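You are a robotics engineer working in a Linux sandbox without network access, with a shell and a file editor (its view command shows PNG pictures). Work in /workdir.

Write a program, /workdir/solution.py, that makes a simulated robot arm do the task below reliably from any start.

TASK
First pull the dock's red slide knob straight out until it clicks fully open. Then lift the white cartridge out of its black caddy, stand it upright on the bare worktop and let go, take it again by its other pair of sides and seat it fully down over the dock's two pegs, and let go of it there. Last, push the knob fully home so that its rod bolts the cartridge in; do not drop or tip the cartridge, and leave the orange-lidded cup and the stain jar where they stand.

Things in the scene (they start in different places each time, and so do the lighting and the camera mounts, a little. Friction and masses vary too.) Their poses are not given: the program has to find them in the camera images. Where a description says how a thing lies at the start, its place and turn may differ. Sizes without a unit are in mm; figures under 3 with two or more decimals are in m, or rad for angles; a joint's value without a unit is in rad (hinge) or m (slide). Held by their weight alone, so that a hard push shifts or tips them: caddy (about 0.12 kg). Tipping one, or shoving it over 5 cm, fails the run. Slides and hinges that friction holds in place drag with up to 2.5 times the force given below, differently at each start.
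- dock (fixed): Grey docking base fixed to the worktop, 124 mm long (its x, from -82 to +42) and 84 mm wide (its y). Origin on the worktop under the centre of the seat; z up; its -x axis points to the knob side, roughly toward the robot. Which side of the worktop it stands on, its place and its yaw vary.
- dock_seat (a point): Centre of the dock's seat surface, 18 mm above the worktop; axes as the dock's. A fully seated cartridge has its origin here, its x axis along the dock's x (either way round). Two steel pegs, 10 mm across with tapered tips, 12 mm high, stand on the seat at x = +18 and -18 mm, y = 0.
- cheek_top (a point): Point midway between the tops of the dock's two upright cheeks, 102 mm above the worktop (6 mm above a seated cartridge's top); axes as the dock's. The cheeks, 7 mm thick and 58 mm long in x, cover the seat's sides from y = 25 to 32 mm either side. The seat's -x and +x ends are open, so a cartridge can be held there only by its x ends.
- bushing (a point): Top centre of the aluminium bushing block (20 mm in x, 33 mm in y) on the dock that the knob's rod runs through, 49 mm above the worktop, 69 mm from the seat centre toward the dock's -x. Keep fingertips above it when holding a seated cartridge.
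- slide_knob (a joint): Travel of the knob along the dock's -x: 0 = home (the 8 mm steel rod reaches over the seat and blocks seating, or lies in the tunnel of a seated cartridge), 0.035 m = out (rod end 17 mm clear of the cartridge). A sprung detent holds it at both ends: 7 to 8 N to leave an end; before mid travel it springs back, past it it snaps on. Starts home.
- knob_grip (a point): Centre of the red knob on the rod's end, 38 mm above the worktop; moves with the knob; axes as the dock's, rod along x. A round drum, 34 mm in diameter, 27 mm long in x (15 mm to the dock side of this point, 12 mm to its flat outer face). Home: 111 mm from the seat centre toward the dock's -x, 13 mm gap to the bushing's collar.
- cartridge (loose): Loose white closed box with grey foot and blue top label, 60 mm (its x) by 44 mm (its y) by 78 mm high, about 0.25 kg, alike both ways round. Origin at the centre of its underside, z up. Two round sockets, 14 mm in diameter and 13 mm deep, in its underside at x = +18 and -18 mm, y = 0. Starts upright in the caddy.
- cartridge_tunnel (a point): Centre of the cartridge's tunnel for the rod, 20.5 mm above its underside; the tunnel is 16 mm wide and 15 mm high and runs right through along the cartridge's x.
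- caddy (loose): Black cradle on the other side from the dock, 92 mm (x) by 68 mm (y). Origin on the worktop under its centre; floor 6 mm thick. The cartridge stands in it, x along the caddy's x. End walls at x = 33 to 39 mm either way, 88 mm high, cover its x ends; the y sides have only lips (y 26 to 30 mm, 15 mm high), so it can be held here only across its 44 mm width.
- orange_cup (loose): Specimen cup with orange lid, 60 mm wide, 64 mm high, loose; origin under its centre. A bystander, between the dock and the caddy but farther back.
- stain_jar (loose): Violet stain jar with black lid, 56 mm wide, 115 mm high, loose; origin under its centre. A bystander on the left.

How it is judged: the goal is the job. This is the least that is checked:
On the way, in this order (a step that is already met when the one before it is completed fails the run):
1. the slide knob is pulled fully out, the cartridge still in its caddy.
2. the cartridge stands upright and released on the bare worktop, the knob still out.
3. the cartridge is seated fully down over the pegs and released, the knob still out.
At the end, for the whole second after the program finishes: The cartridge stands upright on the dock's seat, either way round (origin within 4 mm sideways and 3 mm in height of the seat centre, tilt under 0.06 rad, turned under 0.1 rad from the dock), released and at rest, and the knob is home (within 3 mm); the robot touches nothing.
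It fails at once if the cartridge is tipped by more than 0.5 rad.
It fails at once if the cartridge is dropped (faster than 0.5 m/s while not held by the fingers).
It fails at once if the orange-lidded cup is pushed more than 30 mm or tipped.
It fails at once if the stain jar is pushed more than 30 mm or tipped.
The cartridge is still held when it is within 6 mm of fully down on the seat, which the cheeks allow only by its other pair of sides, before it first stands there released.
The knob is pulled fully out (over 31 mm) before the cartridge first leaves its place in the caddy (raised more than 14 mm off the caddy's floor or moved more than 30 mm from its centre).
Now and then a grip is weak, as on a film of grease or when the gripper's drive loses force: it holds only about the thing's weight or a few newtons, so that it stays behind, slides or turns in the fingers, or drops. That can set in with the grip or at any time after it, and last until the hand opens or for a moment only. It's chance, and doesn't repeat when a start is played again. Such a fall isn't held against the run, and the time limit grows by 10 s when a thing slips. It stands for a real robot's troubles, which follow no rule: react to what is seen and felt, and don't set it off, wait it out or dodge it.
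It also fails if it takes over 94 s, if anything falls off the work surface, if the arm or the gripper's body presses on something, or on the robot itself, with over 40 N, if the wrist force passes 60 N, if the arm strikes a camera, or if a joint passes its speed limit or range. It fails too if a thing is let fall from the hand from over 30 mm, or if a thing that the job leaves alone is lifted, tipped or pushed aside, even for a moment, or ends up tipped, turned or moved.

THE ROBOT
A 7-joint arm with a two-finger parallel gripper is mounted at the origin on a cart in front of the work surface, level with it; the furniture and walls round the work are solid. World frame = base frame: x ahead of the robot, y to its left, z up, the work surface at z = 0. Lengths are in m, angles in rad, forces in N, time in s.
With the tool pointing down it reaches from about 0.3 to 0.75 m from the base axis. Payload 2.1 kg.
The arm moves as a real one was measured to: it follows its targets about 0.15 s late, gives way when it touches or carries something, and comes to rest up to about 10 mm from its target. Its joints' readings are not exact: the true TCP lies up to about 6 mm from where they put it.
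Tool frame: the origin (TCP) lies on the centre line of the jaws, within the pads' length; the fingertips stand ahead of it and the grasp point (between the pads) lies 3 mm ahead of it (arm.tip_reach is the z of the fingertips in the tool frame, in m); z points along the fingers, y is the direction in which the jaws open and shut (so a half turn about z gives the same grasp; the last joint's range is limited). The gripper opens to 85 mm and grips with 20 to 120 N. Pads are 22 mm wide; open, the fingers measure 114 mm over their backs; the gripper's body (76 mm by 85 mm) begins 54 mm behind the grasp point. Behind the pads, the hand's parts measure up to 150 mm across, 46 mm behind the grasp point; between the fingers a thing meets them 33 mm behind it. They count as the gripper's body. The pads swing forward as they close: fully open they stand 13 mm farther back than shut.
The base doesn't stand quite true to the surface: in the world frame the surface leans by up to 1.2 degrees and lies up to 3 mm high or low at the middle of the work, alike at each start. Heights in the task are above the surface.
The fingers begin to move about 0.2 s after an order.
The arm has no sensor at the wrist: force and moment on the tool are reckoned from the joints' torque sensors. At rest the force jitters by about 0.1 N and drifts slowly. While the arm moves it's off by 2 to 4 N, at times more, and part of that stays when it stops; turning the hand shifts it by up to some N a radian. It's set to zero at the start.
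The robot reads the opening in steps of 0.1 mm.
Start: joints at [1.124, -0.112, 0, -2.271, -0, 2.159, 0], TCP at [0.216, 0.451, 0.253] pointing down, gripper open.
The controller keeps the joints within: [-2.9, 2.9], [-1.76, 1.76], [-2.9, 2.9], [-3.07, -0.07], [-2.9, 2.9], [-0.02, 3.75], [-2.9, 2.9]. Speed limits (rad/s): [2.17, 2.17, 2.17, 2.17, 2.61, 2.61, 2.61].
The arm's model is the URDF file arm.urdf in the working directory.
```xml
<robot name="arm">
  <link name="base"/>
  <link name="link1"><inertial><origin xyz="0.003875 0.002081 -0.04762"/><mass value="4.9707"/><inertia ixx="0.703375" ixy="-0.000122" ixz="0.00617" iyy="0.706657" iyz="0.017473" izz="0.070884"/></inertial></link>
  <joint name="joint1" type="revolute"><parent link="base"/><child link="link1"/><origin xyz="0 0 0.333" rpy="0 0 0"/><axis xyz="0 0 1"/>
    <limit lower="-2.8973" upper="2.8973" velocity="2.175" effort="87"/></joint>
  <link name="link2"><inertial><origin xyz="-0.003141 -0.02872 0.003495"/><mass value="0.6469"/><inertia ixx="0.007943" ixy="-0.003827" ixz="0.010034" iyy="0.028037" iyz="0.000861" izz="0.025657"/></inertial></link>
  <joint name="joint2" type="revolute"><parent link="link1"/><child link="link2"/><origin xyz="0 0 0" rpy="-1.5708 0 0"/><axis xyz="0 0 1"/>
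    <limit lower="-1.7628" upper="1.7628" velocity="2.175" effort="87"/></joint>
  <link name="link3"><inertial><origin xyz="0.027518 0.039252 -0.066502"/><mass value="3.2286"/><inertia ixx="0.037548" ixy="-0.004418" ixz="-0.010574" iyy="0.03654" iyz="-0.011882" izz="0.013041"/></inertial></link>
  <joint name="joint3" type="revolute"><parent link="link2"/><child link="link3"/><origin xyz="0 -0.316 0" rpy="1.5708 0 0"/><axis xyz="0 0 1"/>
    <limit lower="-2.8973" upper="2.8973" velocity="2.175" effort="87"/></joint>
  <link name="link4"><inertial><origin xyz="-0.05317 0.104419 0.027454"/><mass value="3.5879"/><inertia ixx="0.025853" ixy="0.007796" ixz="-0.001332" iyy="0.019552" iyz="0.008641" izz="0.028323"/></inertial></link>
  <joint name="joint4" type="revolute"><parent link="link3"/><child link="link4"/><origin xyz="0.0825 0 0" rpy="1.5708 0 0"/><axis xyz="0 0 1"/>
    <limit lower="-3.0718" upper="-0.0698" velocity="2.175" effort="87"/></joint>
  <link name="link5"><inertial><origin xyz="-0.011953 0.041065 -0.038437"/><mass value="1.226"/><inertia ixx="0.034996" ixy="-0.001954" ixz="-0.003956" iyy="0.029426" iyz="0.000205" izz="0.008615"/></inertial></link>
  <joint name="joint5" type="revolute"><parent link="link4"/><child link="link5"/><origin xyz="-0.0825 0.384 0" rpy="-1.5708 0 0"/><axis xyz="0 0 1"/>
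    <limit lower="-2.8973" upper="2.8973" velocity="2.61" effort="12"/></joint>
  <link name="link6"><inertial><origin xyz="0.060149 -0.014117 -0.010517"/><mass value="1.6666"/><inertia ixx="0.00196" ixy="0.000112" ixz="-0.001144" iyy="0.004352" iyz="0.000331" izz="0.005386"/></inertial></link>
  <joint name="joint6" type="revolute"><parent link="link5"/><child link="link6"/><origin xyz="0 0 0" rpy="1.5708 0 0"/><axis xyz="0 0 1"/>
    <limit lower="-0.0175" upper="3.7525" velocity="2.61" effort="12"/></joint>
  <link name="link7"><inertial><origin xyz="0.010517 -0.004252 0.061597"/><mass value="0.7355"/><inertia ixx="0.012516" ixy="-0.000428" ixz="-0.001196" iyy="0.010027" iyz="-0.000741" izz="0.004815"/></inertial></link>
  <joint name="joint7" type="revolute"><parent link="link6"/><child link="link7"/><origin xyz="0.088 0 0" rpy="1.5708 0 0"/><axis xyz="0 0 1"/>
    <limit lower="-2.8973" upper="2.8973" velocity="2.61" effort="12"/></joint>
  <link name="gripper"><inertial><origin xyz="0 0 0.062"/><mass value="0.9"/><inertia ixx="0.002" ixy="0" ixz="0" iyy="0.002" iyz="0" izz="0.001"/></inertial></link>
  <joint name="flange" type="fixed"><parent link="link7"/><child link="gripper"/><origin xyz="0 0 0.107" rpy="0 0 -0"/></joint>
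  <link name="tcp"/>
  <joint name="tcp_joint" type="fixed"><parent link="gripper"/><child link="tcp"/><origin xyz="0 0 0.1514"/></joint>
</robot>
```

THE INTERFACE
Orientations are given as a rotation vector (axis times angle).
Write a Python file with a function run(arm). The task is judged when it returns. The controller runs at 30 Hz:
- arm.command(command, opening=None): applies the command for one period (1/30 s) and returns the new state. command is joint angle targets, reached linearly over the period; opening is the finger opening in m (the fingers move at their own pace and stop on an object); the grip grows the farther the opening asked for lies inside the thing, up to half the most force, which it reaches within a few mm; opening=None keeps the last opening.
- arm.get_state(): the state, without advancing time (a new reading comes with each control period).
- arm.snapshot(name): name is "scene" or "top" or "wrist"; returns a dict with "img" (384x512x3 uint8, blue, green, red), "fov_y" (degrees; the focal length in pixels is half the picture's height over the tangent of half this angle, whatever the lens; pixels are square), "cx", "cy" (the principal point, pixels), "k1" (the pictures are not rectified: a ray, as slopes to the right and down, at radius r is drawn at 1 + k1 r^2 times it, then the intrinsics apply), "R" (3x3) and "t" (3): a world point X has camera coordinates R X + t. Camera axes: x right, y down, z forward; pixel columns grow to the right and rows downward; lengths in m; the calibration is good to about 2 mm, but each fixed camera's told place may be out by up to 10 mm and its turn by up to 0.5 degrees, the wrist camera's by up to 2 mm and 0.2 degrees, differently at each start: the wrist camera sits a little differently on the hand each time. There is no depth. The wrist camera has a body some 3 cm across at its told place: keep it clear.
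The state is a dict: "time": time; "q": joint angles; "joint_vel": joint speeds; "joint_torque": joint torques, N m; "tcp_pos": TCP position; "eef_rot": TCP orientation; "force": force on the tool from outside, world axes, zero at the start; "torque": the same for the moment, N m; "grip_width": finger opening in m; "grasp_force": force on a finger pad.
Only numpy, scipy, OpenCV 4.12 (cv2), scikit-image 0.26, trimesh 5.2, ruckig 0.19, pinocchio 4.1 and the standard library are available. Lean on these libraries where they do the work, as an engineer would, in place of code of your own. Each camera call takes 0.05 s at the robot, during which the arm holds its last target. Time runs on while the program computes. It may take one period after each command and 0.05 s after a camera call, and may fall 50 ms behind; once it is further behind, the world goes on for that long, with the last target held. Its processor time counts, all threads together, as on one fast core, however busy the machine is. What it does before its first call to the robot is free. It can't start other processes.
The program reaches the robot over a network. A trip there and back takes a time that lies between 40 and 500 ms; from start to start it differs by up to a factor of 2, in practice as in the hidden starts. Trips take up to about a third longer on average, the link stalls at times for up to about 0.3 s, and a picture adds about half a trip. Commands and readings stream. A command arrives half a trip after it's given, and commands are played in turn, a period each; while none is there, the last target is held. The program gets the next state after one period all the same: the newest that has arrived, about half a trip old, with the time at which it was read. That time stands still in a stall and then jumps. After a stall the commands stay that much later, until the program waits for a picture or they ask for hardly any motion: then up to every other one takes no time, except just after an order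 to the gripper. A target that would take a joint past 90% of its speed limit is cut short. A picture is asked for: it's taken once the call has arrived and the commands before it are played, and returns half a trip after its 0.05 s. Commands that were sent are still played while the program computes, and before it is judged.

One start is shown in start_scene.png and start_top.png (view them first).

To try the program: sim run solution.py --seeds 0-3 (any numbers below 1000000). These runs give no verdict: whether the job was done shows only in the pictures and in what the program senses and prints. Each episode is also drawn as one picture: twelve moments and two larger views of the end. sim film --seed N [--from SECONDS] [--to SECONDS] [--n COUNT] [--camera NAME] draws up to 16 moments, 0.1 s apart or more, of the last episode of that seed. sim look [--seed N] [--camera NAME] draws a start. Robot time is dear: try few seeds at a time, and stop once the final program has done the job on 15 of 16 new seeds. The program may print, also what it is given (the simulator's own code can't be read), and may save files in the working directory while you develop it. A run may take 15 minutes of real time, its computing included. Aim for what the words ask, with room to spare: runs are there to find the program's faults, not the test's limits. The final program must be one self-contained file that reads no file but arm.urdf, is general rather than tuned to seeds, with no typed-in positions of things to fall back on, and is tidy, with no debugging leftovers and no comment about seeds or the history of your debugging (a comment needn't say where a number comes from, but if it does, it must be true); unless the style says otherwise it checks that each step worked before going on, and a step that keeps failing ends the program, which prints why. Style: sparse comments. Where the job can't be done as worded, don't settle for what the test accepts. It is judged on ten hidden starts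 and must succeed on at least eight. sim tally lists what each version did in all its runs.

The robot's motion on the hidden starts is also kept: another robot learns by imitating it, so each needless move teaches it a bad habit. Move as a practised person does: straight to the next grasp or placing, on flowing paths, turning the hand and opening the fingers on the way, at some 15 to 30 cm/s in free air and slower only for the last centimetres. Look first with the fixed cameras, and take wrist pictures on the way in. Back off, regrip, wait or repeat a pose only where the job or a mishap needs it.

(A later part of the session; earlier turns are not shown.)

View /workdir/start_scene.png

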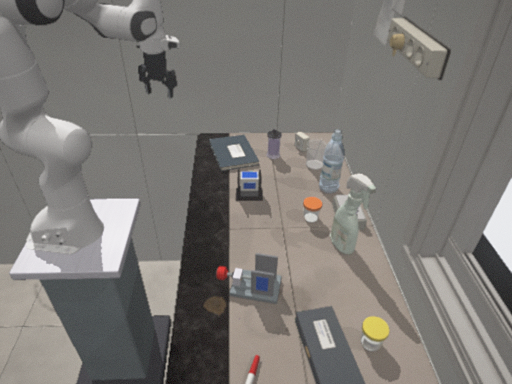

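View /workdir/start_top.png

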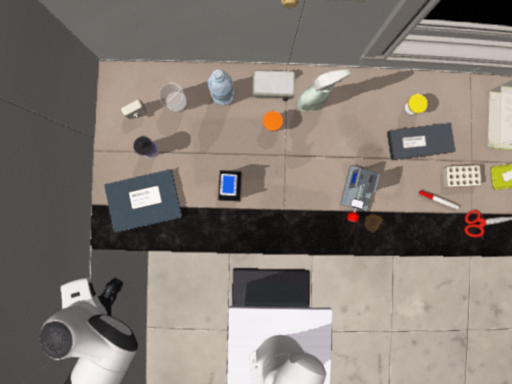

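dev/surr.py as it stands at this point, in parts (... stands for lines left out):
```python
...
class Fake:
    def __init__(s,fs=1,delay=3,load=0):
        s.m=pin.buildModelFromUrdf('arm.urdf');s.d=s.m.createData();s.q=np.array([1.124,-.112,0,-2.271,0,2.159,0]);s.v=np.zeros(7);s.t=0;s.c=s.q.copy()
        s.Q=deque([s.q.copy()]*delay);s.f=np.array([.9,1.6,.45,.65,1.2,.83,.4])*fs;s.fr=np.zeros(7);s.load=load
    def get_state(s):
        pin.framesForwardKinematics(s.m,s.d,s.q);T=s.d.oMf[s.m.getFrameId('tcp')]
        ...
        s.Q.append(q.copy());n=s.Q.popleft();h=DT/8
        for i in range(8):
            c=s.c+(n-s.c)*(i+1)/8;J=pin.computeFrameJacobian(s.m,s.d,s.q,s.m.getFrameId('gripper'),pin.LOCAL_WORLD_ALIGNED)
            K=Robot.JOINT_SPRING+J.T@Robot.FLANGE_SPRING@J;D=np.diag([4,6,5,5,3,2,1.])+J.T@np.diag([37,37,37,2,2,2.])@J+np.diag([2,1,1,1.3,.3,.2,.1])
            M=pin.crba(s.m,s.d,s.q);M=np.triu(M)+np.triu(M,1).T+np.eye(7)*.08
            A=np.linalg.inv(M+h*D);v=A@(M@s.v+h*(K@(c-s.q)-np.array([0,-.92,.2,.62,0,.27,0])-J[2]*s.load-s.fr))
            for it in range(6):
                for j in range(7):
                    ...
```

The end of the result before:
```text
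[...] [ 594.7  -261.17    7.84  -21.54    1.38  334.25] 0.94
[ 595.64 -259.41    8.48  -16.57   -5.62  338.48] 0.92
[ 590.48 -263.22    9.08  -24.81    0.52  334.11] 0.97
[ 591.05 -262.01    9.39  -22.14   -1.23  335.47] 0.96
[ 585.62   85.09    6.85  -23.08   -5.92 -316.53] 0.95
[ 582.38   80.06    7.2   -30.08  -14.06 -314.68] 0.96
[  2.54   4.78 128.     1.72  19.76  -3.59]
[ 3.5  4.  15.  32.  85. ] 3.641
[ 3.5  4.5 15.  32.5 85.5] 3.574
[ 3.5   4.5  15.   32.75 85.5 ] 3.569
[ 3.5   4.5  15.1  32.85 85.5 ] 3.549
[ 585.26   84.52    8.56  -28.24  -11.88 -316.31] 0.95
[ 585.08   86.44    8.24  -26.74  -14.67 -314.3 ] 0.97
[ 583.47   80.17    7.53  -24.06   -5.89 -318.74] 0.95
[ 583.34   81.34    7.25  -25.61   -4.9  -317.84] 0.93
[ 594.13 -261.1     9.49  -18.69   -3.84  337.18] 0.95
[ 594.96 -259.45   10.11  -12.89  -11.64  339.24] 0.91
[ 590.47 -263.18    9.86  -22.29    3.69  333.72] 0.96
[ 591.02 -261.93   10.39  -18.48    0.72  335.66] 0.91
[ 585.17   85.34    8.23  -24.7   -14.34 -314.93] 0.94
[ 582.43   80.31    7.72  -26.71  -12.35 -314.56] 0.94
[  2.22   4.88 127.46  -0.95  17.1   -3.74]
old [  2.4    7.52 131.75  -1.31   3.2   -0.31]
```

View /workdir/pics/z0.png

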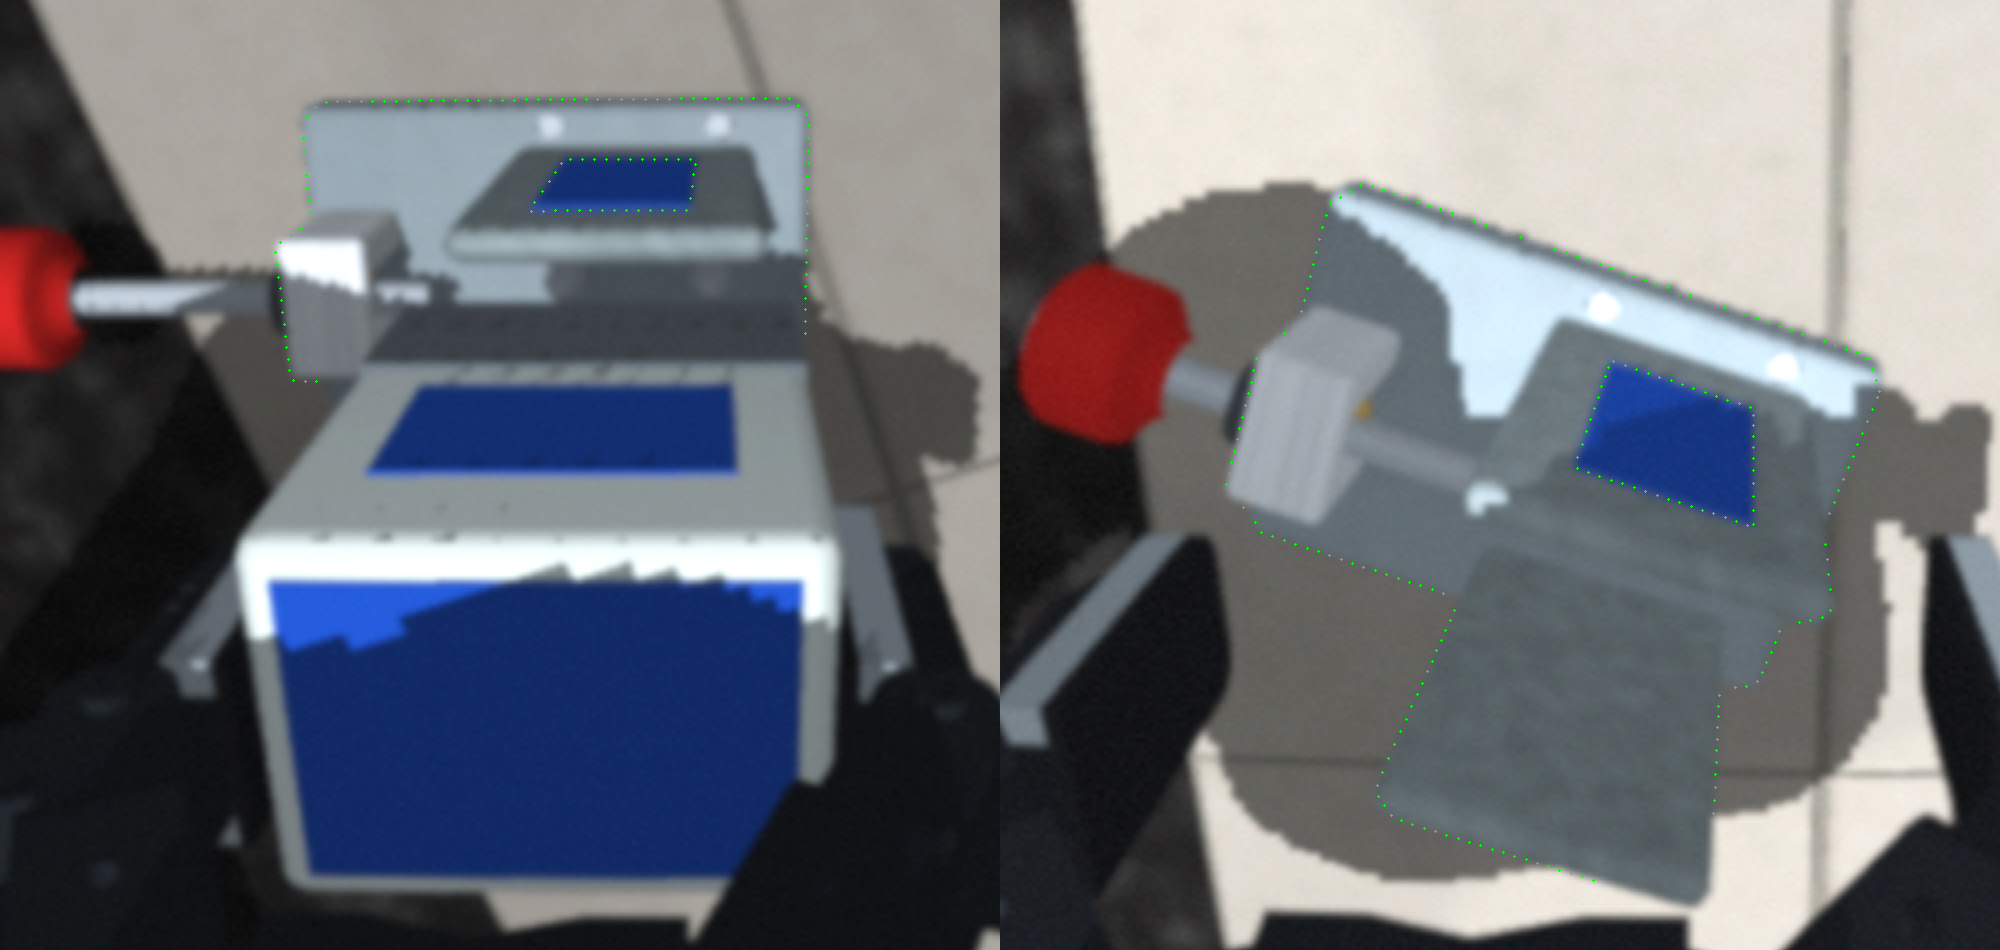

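```bash
cd /workdir; cat > dev/id4.py <<'E'
from lib import *
from dyn import plot
M=pin.buildModelFromUrdf('arm.urdf');Dt=M.createData();G=M.getFrameId('gripper');TC=M.getFrameId('tcp')
Kq=np.diag([40,30,50,25,35,25,10.]);Dq=np.diag([4,6,5,5,3,2,1.]);Dx=np.diag([37,37,37,2,2,2.])
def prep(f,kx=750):
    log=pickle.load(open(f,'rb'))[0];g=lambda k:np.array([l[1][k] for l in log])
    qc=np.array([l[0] for l in log]);q,t,v,gf,F=g('q'),g('time'),g('joint_vel'),g('grasp_force'),g('force')
    n=np.arange(len(t));off=t-n/30
    cuts=[0]+[i for i in range(1,len(t)) if abs(t[i]-t[i-1]-1/30)>.02]+[len(t)]
    segs=[]
    for a,b in zip(cuts,cuts[1:]):
        I=[i for i in range(a+8,b-2) if gf[i-2:i+3].max()<.5]
        if len(I)<15:continue
        o=np.median(off[a:b]);K=[];T0=[];A=[]
        for i in I:
            J=pin.computeFrameJacobian(M,Dt,q[i],G,pin.LOCAL_WORLD_ALIGNED);acc=(v[i+1]-v[i-1])/(t[i+1]-t[i-1])
            k=Kq+J.T@np.diag([kx]*3+[15]*3)@J;K.append(k);A.append(acc)
            T0.append(-k@q[i]-(Dq+J.T@Dx@J)@v[i]-pin.rnea(M,Dt,q[i],v[i],acc)+pin.rnea(M,Dt,q[i],0*acc,0*acc))
        segs.append(dict(x=(t[I]-o)*30,K=np.array(K),T0=np.array(T0),v=v[I],a=np.array(A),q=q[I],qc=qc,L=4.,t=t[I]))
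    return segs
def T(s,L):
    qd=np.array([np.interp(s['x']-L,np.arange(len(s['qc'])),s['qc'][:,j]) for j in range(7)]).T
    return np.einsum('nij,nj->ni',s['K'],qd)+s['T0']
def feat(s,j):return np.c_[np.sign(s['v'][:,j]),np.ones(len(s['v'])),s['v'][:,j],s['a'][:,j]]
files=sys.argv[1:]
for kx in (650,750,850):
  segs=sum([prep(f,kx) for f in files],[])
  P=np.c_[Robot.FRICTION,Robot.BIAS,np.ones(7)*.5,np.zeros(7)]
  for it in range(8):
    for s in segs:
        def c(L):
            r=T(s,L)-np.array([feat(s,j)@P[j] for j in range(7)]).T;return np.sqrt(r[abs(s['v'])>.012]**2+.01).sum()
        s['L']=min(np.arange(1.5,12,.125),key=c)
    sd=[]
    for j in range(7):
        A=np.vstack([feat(s,j) for s in segs]);y=np.concatenate([T(s,s['L'])[:,j] for s in segs]);m=abs(A[:,2])>.012;A,y=A[m],y[m];w=np.ones(len(y))
        for k in range(6):P[j]=np.linalg.solve(A.T*w@A+1e-3*np.eye(4),A.T*w@y);w=1/np.sqrt((A@P[j]-y)**2+.01)
        sd.append(np.median(abs(A@P[j]-y)))
  print(kx,P.T,np.array(sd),[s['L'] for s in segs],sep='\n')
  if kx==750:
    im=np.full((900,1800,3),255,np.uint8)
    for j in range(7):
        v=np.concatenate([s['v'][:,j] for s in segs]);y=np.concatenate([T(s,s['L'])[:,j] for s in segs]);x0,y0=j%4*450+225,j//4*450+225
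        cv2.line(im,(x0-220,y0),(x0+220,y0),(200,200,200))
        for k in range(-3,4):cv2.line(im,(x0-8,y0+k*55),(x0+8,y0+k*55),(0,0,255))
        for a,b in zip(v,y):
            if abs(a)<.7 and abs(b)<4:cv2.circle(im,(int(x0+a*310),int(y0-b*55)),1,(0,0,0),-1)
    cv2.imwrite('pics/d0.png',im)
E
python dev/id4.py data/r_19648799.pkl data/ex_*
```

View /workdir/pics/d0.png

```text
650
[[  0.81   1.43   0.88   0.6    0.91   0.86   0.38]
 [ -0.04  -0.67   0.27   0.58   0.01   0.23   0.02]
 [  1.62  -0.04 -16.98   0.61   0.56   0.51   0.34]
 [ -0.07   0.16  -0.3    0.11   0.12   0.09   0.06]]
[0.16 0.14 0.19 0.1  0.03 0.08 0.02]
[np.float64(4.75), np.float64(3.75), np.float64(3.75), np.float64(3.5), np.float64(3.75), np.float64(3.375), np.float64(6.5), np.float64(4.5), np.float64(3.375), np.float64(3.5), np.float64(4.125), np.float64(3.75), np.float64(3.375), np.float64(3.75), np.float64(5.25), np.float64(4.875), np.float64(4.125), np.float64(4.25), np.float64(4.25), np.float64(3.875), np.float64(4.5), np.float64(3.875)]
750
[[  0.88   1.51   0.98   0.66   0.92   0.83   0.38]
 [ -0.01  -0.78   0.31   0.62   0.02   0.26   0.01]
 [  1.17   0.37 -18.22   0.73   0.46   0.34   0.14]
 [ -0.     0.22  -0.     0.06   0.1    0.05   0.04]]
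[0.13 0.13 0.2  0.08 0.03 0.07 0.02]
[np.float64(5.0), np.float64(4.0), np.float64(4.0), np.float64(3.75), np.float64(4.0), np.float64(3.75), np.float64(6.75), np.float64(4.75), np.float64(3.75), np.float64(3.875), np.float64(4.25), np.float64(4.0), np.float64(3.75), np.float64(4.125), np.float64(5.625), np.float64(5.25), np.float64(4.5), np.float64(4.625), np.float64(4.5), np.float64(4.25), np.float64(4.75), np.float64(4.25)]
850
[[  0.92   1.55   1.2    0.7    0.94   0.8    0.37]
 [ -0.01  -0.86   0.33   0.69   0.02   0.29  -0.01]
 [  0.54   0.75 -27.08   0.87   0.03   0.21  -0.05]
 [ -0.09   0.26  -0.23  -0.     0.06   0.02   0.01]]
[0.22 0.14 0.27 0.1  0.03 0.07 0.03]
[np.float64(5.25), np.float64(4.25), np.float64(4.25), np.float64(4.125), np.float64(4.25), np.float64(4.125), np.float64(7.0), np.float64(5.0), np.float64(4.0), np.float64(4.25), np.float64(4.5), np.float64(4.25), np.float64(4.125), np.float64(4.375), np.float64(5.875), np.float64(5.375), np.float64(4.875), np.float64(4.875), np.float64(4.75), np.float64(4.5), np.float64(5.0), np.float64(4.5)]
```

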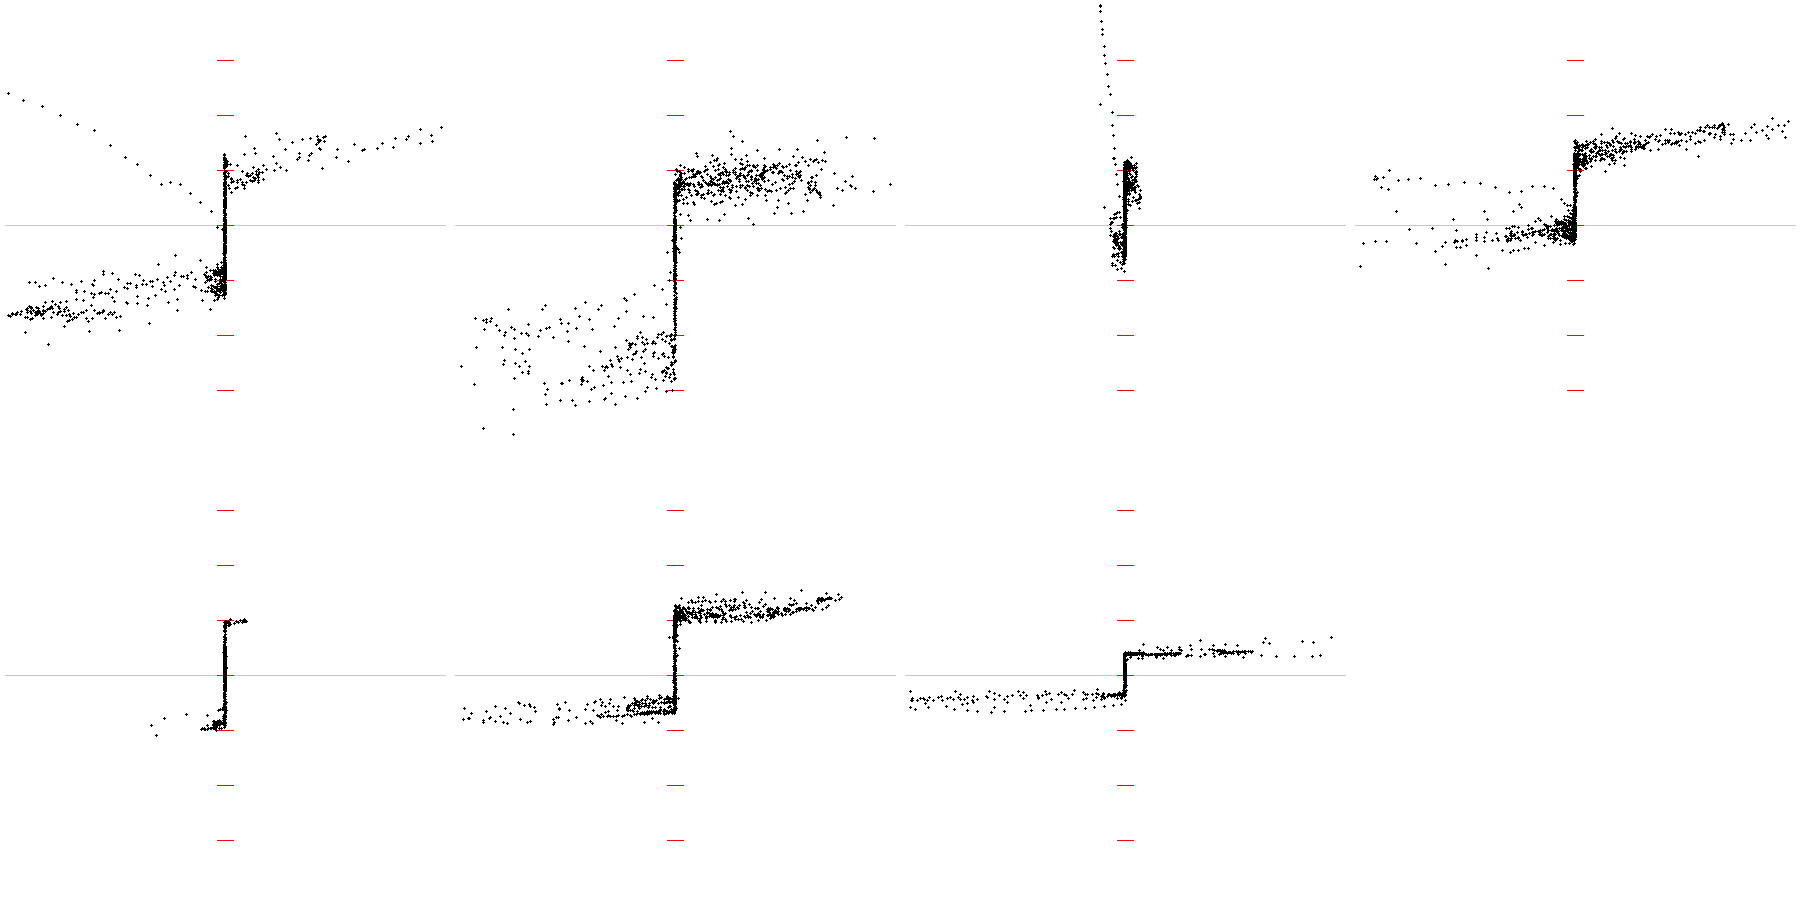

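```bash
cd /workdir; cat >> dev/id4.py <<'E'
  if kx==750:
    for j in (0,1,3):
        A=np.vstack([feat(s,j) for s in segs]);y=np.concatenate([T(s,s['L'])[:,j] for s in segs]);g=np.array([-pin.computeGeneralizedGravity(M,Dt,q)[1] for s in segs for q in s['q']])
        A=np.c_[A,A[:,0]*(g-35),g-35];m=abs(A[:,2])>.012;A,y=A[m],y[m];w=np.ones(len(y))
        for k in range(9):c=np.linalg.solve(A.T*w@A,A.T*w@y);w=1/np.sqrt((A@c-y)**2+.01)
        print('LOAD',j,c*[1,1,1,1,100,100],np.median(abs(A@c-y)),g.min(),g.max())
E
python dev/id4.py data/r_19648799.pkl data/ex_* | grep LOAD
```

```text
LOAD 0 [ 0.88 -0.06  1.38  0.02  0.06 -1.48] 0.11411240008995849 13.271339712295969 43.59153601301665
LOAD 1 [ 1.58 -0.86  0.47  0.21  1.95 -1.12] 0.11079674645014859 13.271339712295969 43.59153601301665
LOAD 3 [ 0.67  0.62  0.73  0.05  0.17 -0.24] 0.08540692700957864 13.271339712295969 43.59153601301665
```

```bash
cd /workdir; python - <<'E'
s=open('solution.py').read()
a=s.index('DOCK = [');b=s.index('def hand_shape')
s=s[:a]+'''DOCK = [Part(box((-82, 42), (-42, 42), (0, 18), 2.5)),
        Part(box((-79, -59), (-16.5, 16.5), (10, 49), 1)),
        *[Part(box((-29, 29), (25 * s, 32 * s), (10, 102), 3.4)) for s in (-1, 1)],
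        *[Part(box((-15, 15), (32.2 * s,), (33, 85.7)), 1, s * Y) for s in (-1, 1)]]
KNOB = [Part(drum([(-12, 12), (-8, 17), (6, 17), (14, 9)]), -1)]
LABEL = (0.052, 0.036)
CARTRIDGE = [Part(box((-26, 26), (-18, 18), (78.2,)), 1, Z),
             *[Part(box((-20, 20), (22.2 * s,), (37, 63)), 1, s * Y) for s in (-1, 1)]]
CARTRIDGE_SHAPE = [box((-30, 30), (-22, 22), (0, 78))]


'''+s[b:]
s=s.replace("view.fit(CARTRIDGE, guess, (10, 10, 10, 10, 10, 100), spacing=2.0)","view.fit(CARTRIDGE[:1], guess, (10, 10, 10, 10, 10, 100), (6, 3, 2), 2.0)")
s=s.replace("0.03, 1.5","0.03, 1.7").replace("GAIN, E0, AL = 2.2, 0.004, 0.85","GAIN, E0, AL, V0 = 2.2, 0.004, 0.85, 0.012")
a=s.index('# ---------------------------------------------------------------- motion')
s=s[:a]+'''# ---------------------------------------------------------------- motion

class Stroke:
    """A straight move with smooth ramps. Strokes overlap in time and add up."""

    def __init__(self, delta, speed, start):
        distance = np.linalg.norm(delta[:3])
        turn = np.linalg.norm(delta[3:]) / TURN_RATE
        self.ramp = np.clip(max(min(np.sqrt(distance / 0.5), speed / 0.5), np.sqrt(turn / 4)), 0.2, 0.45)
        self.cruise = max(distance / speed, turn, self.ramp)
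        self.delta, self.start = delta, start

    @property
    def end(self):
        return self.start + self.cruise + self.ramp

    def at(self, t):
        def run_up(t):
            u = min(max(t / self.ramp, 0.0), 1.0)
            return self.ramp * (u ** 3 - u ** 4 / 2) + max(t - self.ramp, 0.0)
        t -= self.start
        return self.delta * (run_up(t) - run_up(t - self.cruise)) / self.cruise

    def time_at(self, distance):
        times = np.arange(self.start, self.end, DT)
        return next((t for t in times if np.linalg.norm(self.at(t)[:3]) >= distance), self.end)


class Robot:
    """Drives the hand frame: the tool frame turned over, so that its z points up."""
    TURN_OVER = pin.SE3(np.diag([1.0, -1.0, -1.0]), np.zeros(3))
    # The arm behaves as damped springs in the joints and at the flange, against dry friction.
    JOINT_SPRING = np.diag([40.0, 30, 50, 25, 35, 25, 10])
    JOINT_DAMPER = np.diag([5.2, 6.4, 5.7, 5.7, 3.4, 2.3, 1.1])
    FLANGE_SPRING = np.diag([750.0, 750, 750, 15, 15, 15])
    FLANGE_DAMPER = np.diag([37.0, 37, 37, 2, 2, 2])
    FRICTION = np.array([0.88, 0.9, 0.65, 0.66, 0.92, 0.83, 0.38])
    BIAS = np.array([0, -0.47, 0.25, 0.62, 0, 0.26, 0])
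    TRIM_LIMIT = np.array([0.006] * 3 + [0.02] * 3)
    MAX_STEP = 0.85 * DT * np.array([2.17] * 4 + [2.61] * 3)

    def __init__(self, arm):
        self.model = pin.buildModelFromUrdf("arm.urdf")
        self.data = self.model.createData()
        self.tcp, self.flange = map(self.model.getFrameId, ("tcp", "gripper"))
        self.arm = arm
        self.state = arm.get_state()
        self.sent = np.array(self.state["q"])
        self.joints = deque([self.sent] * 3, maxlen=3)
        self.base = to_coords(self.hand)
        self.history = deque([np.r_[self.base, self.sent]] * 40, maxlen=40)
        self.forces = deque([np.zeros(3)], maxlen=8)
        self.strokes = []
        self.clock = 0.0
        self.lag = 40
        self.mount = None
        self.opening = FULL_OPEN
        self.held_width = None
        self.load = 0.0
        self.drag, self.trim, self.error = np.zeros(7), np.zeros(6), np.zeros(6)
        self.trimming = np.ones(6)

    @property
    def hand(self):
        return pin.SE3(pin.exp3(np.array(self.state["eef_rot"])),
                       np.array(self.state["tcp_pos"])) * self.TURN_OVER

    @property
    def goal(self):
        return self.base + sum(s.delta for s in self.strokes)

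    @property
    def arrival(self):
        return max((s.end for s in self.strokes), default=self.clock)

    @property
    def force(self):
        return np.mean(list(self.forces)[-2:], axis=0)

    def jacobian(self, q, link):
        return pin.computeFrameJacobian(self.model, self.data, q, link, pin.LOCAL_WORLD_ALIGNED)

    def solve(self, hand):
        tool, q = hand * self.TURN_OVER, self.joints[-1].copy()
        for _ in range(3):
            jacobian = np.vstack([self.jacobian(q, self.tcp), np.eye(7)[2]])
            now = pin.updateFramePlacement(self.model, self.data, self.tcp)
            miss = np.r_[tool.translation - now.translation,
                         pin.log3(tool.rotation @ now.rotation.T), -q[2]]
            q += np.linalg.solve(jacobian, miss)
        if min((q - self.model.lowerPositionLimit).min(), (self.model.upperPositionLimit - q).min()) < 0.04:
            raise Failure("the path leaves the arm's range")
        return q

    def measure_error(self):
        """Error to the nearest of the recent targets, since the link's delay varies."""
        recent = np.array(self.history)[min(self.lag, 25):][:10]
        recent = np.linspace(recent[:-1], recent[1:], 4, axis=1).reshape(-1, 13)
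        misses = recent - np.r_[to_coords(self.hand), self.state["q"]]
        misses[:, 5] = wrap(misses[:, 5])
        best = misses[np.argmin(np.linalg.norm(misses[:, :6] * [1, 1, 1, 0, 0, 0.1], axis=1))]
        return best[:6], best[6:]

    def lead(self, behind):
        """How far the joint targets must run ahead for the arm to keep to its path."""
        before, q, after = self.joints
        velocity, acceleration = (after - before) / (2 * DT), (after - 2 * q + before) / DT ** 2
        tcp, flange = self.jacobian(q, self.tcp), self.jacobian(q, self.flange)
        calm = 1 / (1 + (np.linalg.norm(tcp[:2] @ velocity) / 0.1) ** 2)
        pull = np.clip(self.error, -self.TRIM_LIMIT / 2, self.TRIM_LIMIT / 2)
        self.trim += DT * self.trimming * (GAIN * calm * pull - (1 - calm) * self.trim)
        self.trim = np.clip(self.trim, -self.TRIM_LIMIT, self.TRIM_LIMIT)
        self.drag += 0.7 * (np.tanh(velocity / V0 + np.clip(behind / E0, -1.5, 1.5)) - self.drag)
        shoulder = abs(pin.computeGeneralizedGravity(self.model, self.data, q)) * np.eye(7)[1]
        friction = AL * (self.FRICTION + 0.02 * shoulder) * self.drag + self.BIAS - 0.011 * shoulder
        stiffness = self.JOINT_SPRING + flange.T @ self.FLANGE_SPRING @ flange
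        damping = self.JOINT_DAMPER + flange.T @ self.FLANGE_DAMPER @ flange
        torque = (pin.crba(self.model, self.data, q) @ acceleration + damping @ velocity
                  + friction + tcp[2] * self.load)
        return np.linalg.solve(stiffness, torque) + np.linalg.pinv(tcp) @ self.trim

    def step(self):
        self.clock += DT
        wanted = self.base + sum(s.at(self.clock) for s in self.strokes)
        self.base = self.base + sum(s.delta for s in self.strokes if s.end <= self.clock)
        self.strokes = [s for s in self.strokes if s.end > self.clock]
        self.joints.append(self.solve(to_pose(wanted)))
        self.history.appendleft(np.r_[wanted, self.joints[-1]])
        self.error, behind = self.measure_error()
        target = self.joints[1] + self.lead(behind)
        self.sent = self.sent + np.clip(target - self.sent, -self.MAX_STEP, self.MAX_STEP)
        self.state = self.arm.command(self.sent, self.opening)
        self.forces.append(np.array(self.state["force"]))
        if self.held_width and self.state["grip_width"] < self.held_width - 0.004:
            self.held_width, self.load = None, 0.0
            raise Slip("it slid out of the fingers")

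    def look(self, camera="wrist"):
        before = self.state["time"]
        view = View(self.arm.snapshot(camera))
        self.state = self.arm.get_state()
        periods = round((self.state["time"] - before) / DT)
        self.history.extendleft([self.history[0]] * periods)
        if not self.clock:
            self.lag = min(self.lag, periods + 1)
        if camera == "wrist":
            if self.mount is None:
                self.mount = view.from_world * self.hand
            view.hand = view.pose * self.mount
            view.hide(view.hand, hand_shape(self.state["grip_width"]))
        return view

    def delta_to(self, pose):
        delta = to_coords(pose) - self.goal
        delta[5] = wrap(to_coords(pose)[5]) - self.goal[5]
        return delta

    def shift(self, delta, speed, start=0.0):
        stroke = Stroke(np.r_[delta, np.zeros(6 - len(delta))], speed, max(start, self.clock))
        self.strokes.append(stroke)
        return stroke

    def then(self, delta, speed):
        """Blend a stroke onto the end of the last one."""
        last = max(self.strokes, key=lambda s: s.end, default=None)
        stroke = self.shift(delta, speed)
        if last:
            stroke.start = max(last.end - min(last.ramp, stroke.ramp), self.clock)
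        return stroke

    def play(self, until=None, stop=lambda: False):
        """Follow the strokes to their end or to a given time; true if stopped sooner."""
        until = self.arrival if until is None else until
        while self.clock < until:
            self.step()
            if stop():
                return True
        return False

    def wait(self, done, seconds):
        return done() or self.play(self.clock + seconds, done)

    def halt(self):
        """Give up the strokes and brake."""
        now, before = self.history[0][:6], self.history[1][:6]
        brake = Stroke((now - before) / DT * 0.2, 1.0, self.clock - 0.2)
        brake.ramp = brake.cruise = 0.2
        self.base, self.strokes = now - brake.at(self.clock), [brake]

    def relax(self, direction):
        """Take back what the target has run ahead of the hand along a direction."""
        self.base, self.strokes = self.history[0][:6], []
        self.joints.extend([self.joints[-1]] * 3)
        self.shift(direction * ((self.hand.translation - self.base[:3]) @ direction), NEAR)

    def grip(self, width):
        """Finish the approach while the fingers close on a thing of the given width."""
        free = self.force
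        if self.play(self.arrival - 0.2, lambda: self.force[2] - free[2] > 14):
            self.relax(Z)
            raise Slip("the hand met something on its way down")
        self.opening = width - 0.012
        self.play(self.clock + 0.3)
        widths = deque(maxlen=3)

        def closed():
            widths.append(self.state["grip_width"])
            return len(widths) == 3 and np.ptp(widths) < 0.0006 and widths[-1] < width + 0.004
        self.trimming = np.zeros(6)
        self.wait(closed, 1.5)
        self.trimming = np.ones(6)
        if abs(self.state["grip_width"] - width) > 0.004:
            raise Slip("the fingers closed to %.0f mm" % (self.state["grip_width"] / MM))
        if not self.wait(lambda: self.state["grasp_force"] > FIRM, 0.3):
            raise Slip("the grip is weak")

    def release(self, opening):
        clear = min(self.state["grip_width"] + 0.004, opening - 0.002)
        self.held_width, self.opening = None, opening
        if not self.wait(lambda: self.state["grip_width"] > clear, 2.0):
            raise Failure("the fingers do not open")
        self.load, self.trimming = 0.0, np.ones(6)

    def lower(self, gap, slowly):
        """Lower what is held by about the gap, the last part slowly, until it rests on
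        something; true if it does."""
        if gap > slowly:
            self.then(-Z * (gap - slowly), 0.12)
        creep = self.then(-Z * (min(gap, slowly) + 0.015), CREEP)
        free = np.median(self.forces, axis=0)[2]

        def resting():
            push = self.force[2] - free
            self.trimming[2] = self.clock < creep.start and push < 4
            return push > 14 or (push > 4 and self.error[2] < -0.0015)
        rests = self.play(stop=resting) or self.wait(resting, 0.5)
        self.relax(Z)
        return rests


# ---------------------------------------------------------------- the job

class Job:
    def __init__(self, arm):
        self.robot = Robot(arm)
        self.dock = self.cartridge = self.caddy = self.cups = self.top_error = None
        self.travel = 0.0

    def say(self, text):
        print("%5.1f s  %s" % (self.robot.state["time"], text))

    def repeat(self, name, attempt, recover=lambda: None):
        for _ in range(TRIES):
            try:
                return attempt()
            except Slip as slip:
                self.say("%s: %s" % (name, slip))
                recover()
        raise Failure("could not %s in %d tries" % (name, TRIES))

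    def hop(self, pose, clear, opening=None):
        """Rise and, once clear, cross over to a pose, to take a wrist picture there."""
        robot = self.robot
        delta = robot.delta_to(pose)
        start = 0.0
        if delta[2] > 0:
            start = robot.shift(delta[2] * Z, CRUISE).time_at(clear)
            delta[2] = 0
        robot.shift(delta, CRUISE, start)
        if opening is not None:
            robot.play(start)
            robot.opening = opening
        robot.play(robot.arrival - 0.08)
        return robot.look()

    def reach_down(self, pose):
        """Line up with a pose on the way down to it."""
        robot = self.robot
        delta = robot.delta_to(pose)
        side = robot.shift(delta * LEVEL, NEAR)
        robot.shift(delta[2] * Z, NEAR, side.end - 0.45)

    def survey(self):
        top = self.robot.look("top")
        self.robot.look()
        self.dock, self.cups = find_dock(top), find_cup(top)
        self.cartridge = find_cartridge(top, CADDY_FLOOR)
        if self.dock is None or self.cartridge is None:
            raise Slip("the dock or the cartridge is not in sight")

    # -- dock and knob

    def see_dock(self, view, spread):
        guess = self.dock.copy()
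        knob = knob_at(guess, self.travel).translation
        spot = nearest_spot(view, knob, 0.04)
        if spot is not None and np.linalg.norm(spot - knob) > 0.006:
            guess.translation = guess.translation + spot - knob
        dock, share = view.fit(DOCK, guess, spread)
        if share < 0.75:
            dock, share = max((dock, share), view.fit(DOCK, self.dock, spread, (14, 10, 6, 3, 2)),
                              key=lambda f: f[1])
        self.say("dock %s %.2f" % (np.round(to_coords(dock) / MM, 1).tolist(), share))
        if share > 0.5:
            self.dock = dock
        return share > 0.5

    def see_knob(self, view):
        """The knob's travel, or None if it is not in plain sight."""
        spot = nearest_spot(view, knob_at(self.dock, KNOB_TRAVEL / 2).translation, 0.04)
        if spot is None:
            return None
        guess = knob_at(self.dock, 0)
        guess.translation = spot
        knob, share = view.fit(KNOB, guess, (5, 5, 3, 1, 1, 1), (8, 4, 2), 2.0)
        travel = (knob_at(self.dock, 0).inverse() * knob).translation[0] * -1
        self.say("knob at %.1f mm %.2f" % (travel / MM, share))
        return travel if share > 0.35 else None

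    def sight_dock(self):
        robot = self.robot
        delta = robot.delta_to(knob_at(self.dock, 0) * frame((0.015, 0, 0.13)))
        cross = robot.shift(delta * LEVEL, CRUISE)
        robot.shift(delta[2] * Z, NEAR, cross.end - 0.8)
        robot.play(robot.arrival - 0.08)
        coarse = self.dock.translation.copy()
        if not self.see_dock(robot.look(), (10, 10, 8, 20, 20, 80)):
            raise Slip("it is not clearly seen")
        self.top_error = self.dock.translation - coarse
        self.cartridge = self.squared(frame(self.top_error) * self.cartridge)

    def pull_knob(self):
        robot = self.robot
        out, left = -self.dock.rotation[:, 0], KNOB_TRAVEL - self.travel
        if left < 0.004:
            return
        robot.opening = KNOB_WIDTH + 0.026
        self.reach_down(knob_at(self.dock, self.travel) * frame(0.005 * Z))
        robot.grip(KNOB_WIDTH)
        start, free = robot.hand.translation, robot.force

        def pulled():
            return ((robot.hand.translation - start) @ out > left - 0.004
                    or (free - robot.force) @ out > 30)
        robot.held_width, robot.trimming = KNOB_WIDTH, np.array([0, 0, 1, 1, 1, 1.0])
        robot.shift(out * (left + 0.002), 0.06)
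        if not (robot.play(stop=pulled) or robot.wait(pulled, 0.35)):
            robot.shift(out * 0.04, CREEP)
            robot.play(stop=pulled)
            robot.relax(out)
        robot.release(KNOB_WIDTH + 0.026)
        travel = self.see_knob(robot.look())
        if travel is None or travel < KNOB_TRAVEL - 0.004:
            raise Slip("the knob is not fully out")
        self.travel = KNOB_TRAVEL

    def refind_knob(self):
        self.robot.halt()
        self.robot.release(KNOB_WIDTH + 0.026)
        travel = self.see_knob(self.hop(knob_at(self.dock, 0.01) * frame(0.05 * Z), 0.0))
        if travel is None:
            raise Failure("the knob is not in sight")
        self.travel = np.clip(travel, 0, KNOB_TRAVEL)

    def push_knob(self):
        """Push the knob's face with the back of the closed fingers."""
        robot = self.robot
        inward, gap = self.dock.rotation[:, 0], 0.01
        turn = np.pi / 2 * round((robot.goal[5] - yaw_of(self.dock)) / (np.pi / 2))
        behind = knob_at(self.dock, self.travel) * frame((-KNOB_FACE - FINGER - gap, 0, 0.012), turn)
        rise = robot.shift(max(self.dock.translation[2] + 0.13 - robot.goal[2], 0) * Z, CRUISE)
        delta = robot.delta_to(behind)
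        cross = robot.shift(delta * LEVEL, CRUISE, rise.time_at(rise.delta[2] - 0.02))
        robot.shift(delta[2] * Z, NEAR, cross.end - 0.45)
        robot.play(cross.time_at(0.02))
        robot.opening = 0.0
        push = robot.then(inward * (gap + self.travel + 0.002), 0.06)
        robot.play(push.start)
        free = robot.force

        def home():
            return (self.dock.actInv(robot.hand.translation)[0] > -0.111 - KNOB_FACE - FINGER - 0.005
                    or (free - robot.force) @ inward > 30)
        robot.trimming = np.array([0, 0, 1, 1, 1, 1.0])
        if not (robot.play(stop=home) or robot.wait(home, 0.35)):
            robot.shift(inward * 0.035, CREEP)
            robot.play(stop=home)
            robot.relax(inward)
        robot.play()
        self.say("pushed %s" % np.round(self.dock.actInv(robot.hand.translation) / MM, 1))
        robot.trimming = np.ones(6)
        back = robot.shift(-0.02 * inward, NEAR)
        robot.shift(0.07 * Z, NEAR, back.time_at(0.006))
        robot.play()
        view = robot.look()
        self.see_dock(view, (3, 3, 1.5, 3, 3, 10))
        travel = self.see_knob(view)
        if travel is None or travel > 0.0025:
            self.travel = KNOB_TRAVEL if travel is None else travel
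            raise Slip("the knob is not home")

    # -- cartridge

    def squared(self, pose):
        """A cartridge pose stood square to the worktop, whose lean the dock shows."""
        coords = to_coords(pose * frame(HEIGHT * Z))
        coords[3:5] = to_coords(self.dock)[3:5]
        return to_pose(coords) * frame(-HEIGHT * Z)

    def grasp_pose(self, yaw):
        turn = np.pi / 2 * round((yaw - yaw_of(self.cartridge)) / (np.pi / 2))
        return self.cartridge * frame(GRIP_HEIGHT * Z, turn)

    def see_cartridge(self, view):
        guess = find_cartridge(view, self.cartridge.translation[2])
        pose, share = view.fit(CARTRIDGE[:1], self.squared(guess or self.cartridge),
                               (10, 10, 10, 1, 1, 100), (6, 3, 2))
        self.say("cart %s %.2f" % (np.round(to_coords(pose) / MM, 1).tolist(), share))
        if share < 0.6:
            raise Slip("the cartridge is not where it was")
        self.cartridge = pose

    def see_held(self, view, held):
        """The cartridge's pose in the hand, where it may have slid or turned."""
        fingers, view.hidden = view.hidden, []
        pose, share = view.fit(CARTRIDGE, view.hand * held, (4, 4, 4, 15, 15, 15), (12, 6, 3, 2))
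        if share < 0.7:
            for slid, turned in ((0.01, 0), (0.02, 0), (0.03, 0), (0.01, 0.2), (0.01, -0.2)):
                guess = view.hand * pin.SE3(pin.exp3(turned * Y), -slid * Z)
                loose = np.r_[8, 8, 10, 15 + 150 * abs(held.rotation[1])]
                pose, share = max((pose, share), view.fit(CARTRIDGE, guess * held, loose, (18, 10, 5, 3, 2)),
                                  key=lambda f: f[1])
                if share > 0.7:
                    break
        self.say("held %s %.2f" % (np.round(to_coords(view.hand.actInv(pose)) / MM, 1).tolist(), share))
        view.hidden = fingers
        view.hide(pose, CARTRIDGE_SHAPE)
        return view.hand.actInv(pose) if share > 0.5 else None

    def take(self, yaw, width):
        robot, grasp = self.robot, self.grasp_pose(yaw)
        self.reach_down(grasp)
        robot.grip(width)
        robot.held_width, robot.load = width, WEIGHT
        return grasp.actInv(self.cartridge)

    def put_down(self, held, gap):
        robot = self.robot
        if not robot.lower(gap, 0.008) and not robot.lower(0.015, 0.015):
            raise Failure("the cartridge finds nothing to stand on")
        self.cartridge = self.squared(robot.hand * held)
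        self.say("set down at %.1f" % ((self.cartridge.translation[2] - self.caddy.translation[2]) / MM))
        robot.release(FULL_OPEN)

    def refind_cartridge(self):
        """After a mishap: open, rise clear and look for where the cartridge stands."""
        robot = self.robot
        robot.halt()
        robot.release(FULL_OPEN)
        robot.shift(max(0.2 - robot.goal[2], 0) * Z, NEAR)
        robot.play()
        floor = self.dock.translation[2]
        found = find_cartridge(robot.look(), floor + 0.008)
        if found is None:
            found = find_cartridge(robot.look("top"), 0.008)
            found = found and frame(self.top_error) * found
        if found is None:
            found = find_cartridge(robot.look("scene"), 0.008)
        if found is None:
            raise Failure("the cartridge is not seen standing upright")
        self.cartridge = self.squared(found)

    def free_spot(self):
        """The way from the caddy, in its axes, to a place with room for the open hand to turn."""
        side = np.sign(self.caddy.actInv(self.dock.translation)[1])
        ways = np.array([(x, side * y, 0) for x in np.arange(-0.1, 0.051, 0.005)
                         for y in np.arange(0.12, 0.2, 0.005)])
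        spots = apply(self.caddy, ways)
        things = [(cup + self.top_error, 0.115) for cup in self.cups]
        things += [(self.dock.act(x * X), 0.125) for x in (0.02, -0.05, -0.13)]
        crowding = sum(np.maximum(room - np.linalg.norm((spots - p)[:, :2], axis=1), 0)
                       for p, room in things)
        return ways[np.argmin(10 * crowding + np.linalg.norm(ways, axis=1))]

    def unload(self):
        robot = self.robot
        yaw = wrap(yaw_of(self.cartridge), np.pi)
        self.see_cartridge(self.hop(self.grasp_pose(yaw) * frame(0.085 * Z), 0.04, WIDTH + 0.028))
        if self.caddy is None:
            self.caddy = frame(self.cartridge.translation - CADDY_FLOOR * Z, yaw_of(self.cartridge))
        if abs(self.caddy.actInv(self.cartridge.translation)[1]) > 0.085:
            return
        held = self.take(yaw, WIDTH)
        robot.shift(0.055 * Z, NEAR)
        robot.play(robot.arrival - 0.08)
        now = self.see_held(robot.look(), held)
        slid = 0.03 if now is None else held.translation[2] - now.translation[2]
        if slid > 0.008 or robot.state["grasp_force"] < FIRM:
            self.put_down(now or held, 0.055 - slid)
            raise Slip("the grip does not hold")
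        way = self.free_spot()
        way[1] -= self.caddy.actInv(self.cartridge.translation)[1]
        out = robot.shift(self.caddy.rotation @ (way * Y), CRUISE)
        robot.shift(self.caddy.rotation @ (way * X), NEAR, out.time_at(0.06))
        robot.play(out.time_at(0.06))
        self.put_down(now, (to_pose(robot.goal) * now).translation[2] - self.caddy.translation[2])

    def over_seat(self, held, height):
        """The hand pose that holds the cartridge in line with the seat."""
        seat = self.dock.act(min(height, CHEEK_TOP) * Z) + max(height - CHEEK_TOP, 0) * Z
        quarter = np.pi / 2 * np.sign(wrap(self.robot.goal[5] - yaw_of(self.dock)))
        flip = np.pi * round((quarter + yaw_of(held)) / np.pi)
        return pin.SE3(self.dock.rotation, seat) * frame(yaw=flip) * held.inverse()

    def insert(self, held, aside):
        """Line the cartridge up over the cheeks and lower it until it rests."""
        robot = self.robot
        entry = self.over_seat(held, CHEEK_TOP + 0.007)
        entry.translation = entry.translation + self.dock.rotation[:, 1] * aside
        delta = robot.delta_to(entry)
        side = robot.shift(delta * LEVEL, 0.05)
        down = robot.shift(delta[2] * Z, 0.04)
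        robot.play(max(down.end - down.ramp, side.end + 0.15))

        def off():
            return self.dock.rotation.T @ ((robot.hand * held).translation - (entry * held).translation)
        robot.wait(lambda: np.all(abs(off()[:2]) < [0.002, 0.0012]), 1.5)
        self.say("entering %s" % np.round(off() / MM, 1))
        robot.then(-0.01 * Z, 0.04)
        robot.lower(CHEEK_TOP - 0.003 - SEAT, 0.014)
        self.say("rests %s" % np.round(off() / MM, 1))

    def seat(self):
        robot = self.robot
        side = 1 if self.dock.actInv(self.cartridge.translation)[1] > 0 else -1
        if abs(robot.goal[5] - yaw_of(self.dock)) > 1.2:
            side = np.sign(robot.goal[5] - yaw_of(self.dock))
        yaw = wrap(yaw_of(self.cartridge), np.pi) + side * np.pi / 2
        self.see_cartridge(self.hop(self.grasp_pose(yaw) * frame(0.04 * Z), 0.015))
        held = self.take(yaw, LENGTH)
        view = self.hop(self.over_seat(held, CHEEK_TOP + 0.028), 0.055)
        for aside in (0, 0, 0.002, -0.002):
            held = self.see_held(view, held) or held
            self.see_dock(view, (5, 5, 1.5, 3, 3, 15))
            self.insert(held, aside)
            view = robot.look()
            held = self.see_held(view, held) or held
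            self.see_dock(view, (3, 3, 1.5, 3, 3, 5))
            self.cartridge = view.hand * held
            at = self.dock.actInv(self.cartridge.translation) - SEAT * Z
            self.say("at %s" % np.round(at / MM, 1))
            if at[2] < 0.005:
                return robot.release(LENGTH + 0.018)
            self.say("the cartridge stops %.0f mm above the seat" % (at[2] / MM))
            robot.trimming = np.ones(6)
            view = self.hop(self.over_seat(held, CHEEK_TOP + 0.015), 1.0)
        raise Failure("the cartridge does not go into the dock")

    def do(self):
        self.repeat("find the dock and the cartridge", self.survey)
        self.repeat("locate the dock", self.sight_dock)
        self.repeat("pull the knob out", self.pull_knob, self.refind_knob)
        self.repeat("stand the cartridge on the worktop", self.unload, self.refind_cartridge)
        self.repeat("seat the cartridge", self.seat, self.refind_cartridge)
        self.repeat("push the knob home", self.push_knob)


def run(arm):
    cv2.setNumThreads(1)
    job = Job(arm)
    try:
        job.do()
        job.say("done")
    except Failure as failure:
        job.say("stopped: %s" % failure)
'''
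s=s.replace("X, Y, Z = np.eye(3)\n","X, Y, Z = np.eye(3)\nLEVEL = np.array([1, 1, 0, 1, 1, 1])\n").replace("WEIGHT = 2.45","WEIGHT, FIRM = 2.45, 15.0")
open('solution.py','w').write(s)
E
python - <<'E'
s=open('/workdir/dev/surr.py').read()
s=s[:s.index('S=[]')]
s=s.replace("np.array([.9,1.6,.45,.65,1.2,.83,.4])*fs","np.array([.88,1.6,.7,.66,.92,.83,.38])*fs").replace("np.diag([2,1,1,1.3,.3,.2,.1])","np.diag([1.2,.4,.7,.7,.45,.35,.15])").replace("[0,-.92,.2,.62,0,.27,0]","[0,-.86,.25,.62,0,.27,0]")
s+='''
import solution,itertools
from multiprocessing import Pool
def trial(a):
    (solution.GAIN,solution.E0,solution.AL,solution.V0),(fs,dl,sg)=a
    a=Fake(fs,dl);r=Robot(a);r.lag=4;L=[];st=r.step
    def step():st();L.append(r.error.copy())
    r.step=step
    r.shift(r.delta_to(frame((.55,.05,.1),.3)),CRUISE);r.play();r.shift(np.array([0,0,0,0,0,sg*1.57]),CRUISE);r.play();r.wait(lambda:0,.1)
    r.shift(np.array([.002,-.002,0]),NEAR);r.shift(-.04*Z,NEAR);r.play();r.wait(lambda:0,.3);e1=np.linalg.norm(L[-1][:2]);r.wait(lambda:0,.2)
    r.shift(.13*Z,CRUISE);r.shift(np.array([.04,-.22*sg,0,0,0,-.4]),CRUISE,r.clock+.4);r.play();r.wait(lambda:0,.1)
    r.shift(np.array([-.004,-.004,0,.005,0,0]),.05);r.shift(-.021*Z,.04);r.then(-.01*Z,.04);r.play(r.clock+.7);n=len(L);r.then(-.067*Z,.12);r.then(-.02*Z,.03);r.play();r.wait(lambda:0,1)
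    L=np.array(L)*1e3;E=np.linalg.norm(L[:,:2]+.06*L[:,[4,3]]*[-1,1],axis=1)
    return e1*1e3,E[n+4:n+12].max(),E[n+12:].max(),abs(L[:,2]).max(),L
if __name__=='__main__':
  conds=[(1,3,1),(1,4,-1),(.85,4,1),(1.15,4,-1),(1.15,3,1),(1,7,1)]
  with Pool(4) as p:
    for par in itertools.product((1,2.2),(.002,.005),(.8,.95),(.005,.012)):
        R=p.map(trial,[(par,c) for c in conds]);A=np.array([r[:4] for r in R]);print(par,A.mean(0).round(2),A.max(0).round(2))
'''
open('/workdir/dev/surr.py','w').write(s)
E
OMP_NUM_THREADS=1 python dev/surr.py
```

```text
(1, 0.002, 0.8, 0.005) [0.37 1.11 1.02 1.41] [0.61 1.74 1.43 1.93]
(1, 0.002, 0.8, 0.012) [0.44 1.11 1.01 1.43] [0.74 1.78 1.49 1.94]
(1, 0.002, 0.95, 0.005) [0.6  0.64 0.75 1.31] [0.92 1.19 1.06 1.64]
(1, 0.002, 0.95, 0.012) [0.69 0.71 0.78 1.35] [1.08 1.23 0.99 1.6 ]
(1, 0.005, 0.8, 0.005) [0.47 1.09 1.02 1.42] [0.82 1.73 1.42 1.93]
(1, 0.005, 0.8, 0.012) [0.59 1.09 1.04 1.5 ] [0.96 1.7  1.38 1.94]
(1, 0.005, 0.95, 0.005) [0.72 0.62 0.77 1.51] [0.95 1.17 1.09 2.42]
(1, 0.005, 0.95, 0.012) [0.99 0.7  0.9  1.56] [1.6  1.23 1.1  2.34]
(2.2, 0.002, 0.8, 0.005) [0.95 0.76 0.67 1.51] [1.33 1.14 0.82 2.02]
(2.2, 0.002, 0.8, 0.012) [0.92 0.79 0.77 1.58] [1.28 1.29 0.89 2.03]
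(2.2, 0.002, 0.95, 0.005) [0.88 0.49 0.67 1.44] [1.3  0.91 0.84 1.8 ]
(2.2, 0.002, 0.95, 0.012) [0.83 0.62 0.78 1.42] [1.05 0.94 0.85 1.48]
(2.2, 0.005, 0.8, 0.005) [1.09 0.73 0.75 1.57] [1.75 1.05 0.86 2.16]
(2.2, 0.005, 0.8, 0.012) [1.04 0.73 0.85 1.6 ] [1.63 1.09 1.01 2.13]
(2.2, 0.005, 0.95, 0.005) [0.92 0.52 0.76 1.51] [1.32 0.93 1.07 2.2 ]
(2.2, 0.005, 0.95, 0.012) [0.99 0.57 0.92 1.51] [1.71 1.02 1.17 1.95]
```

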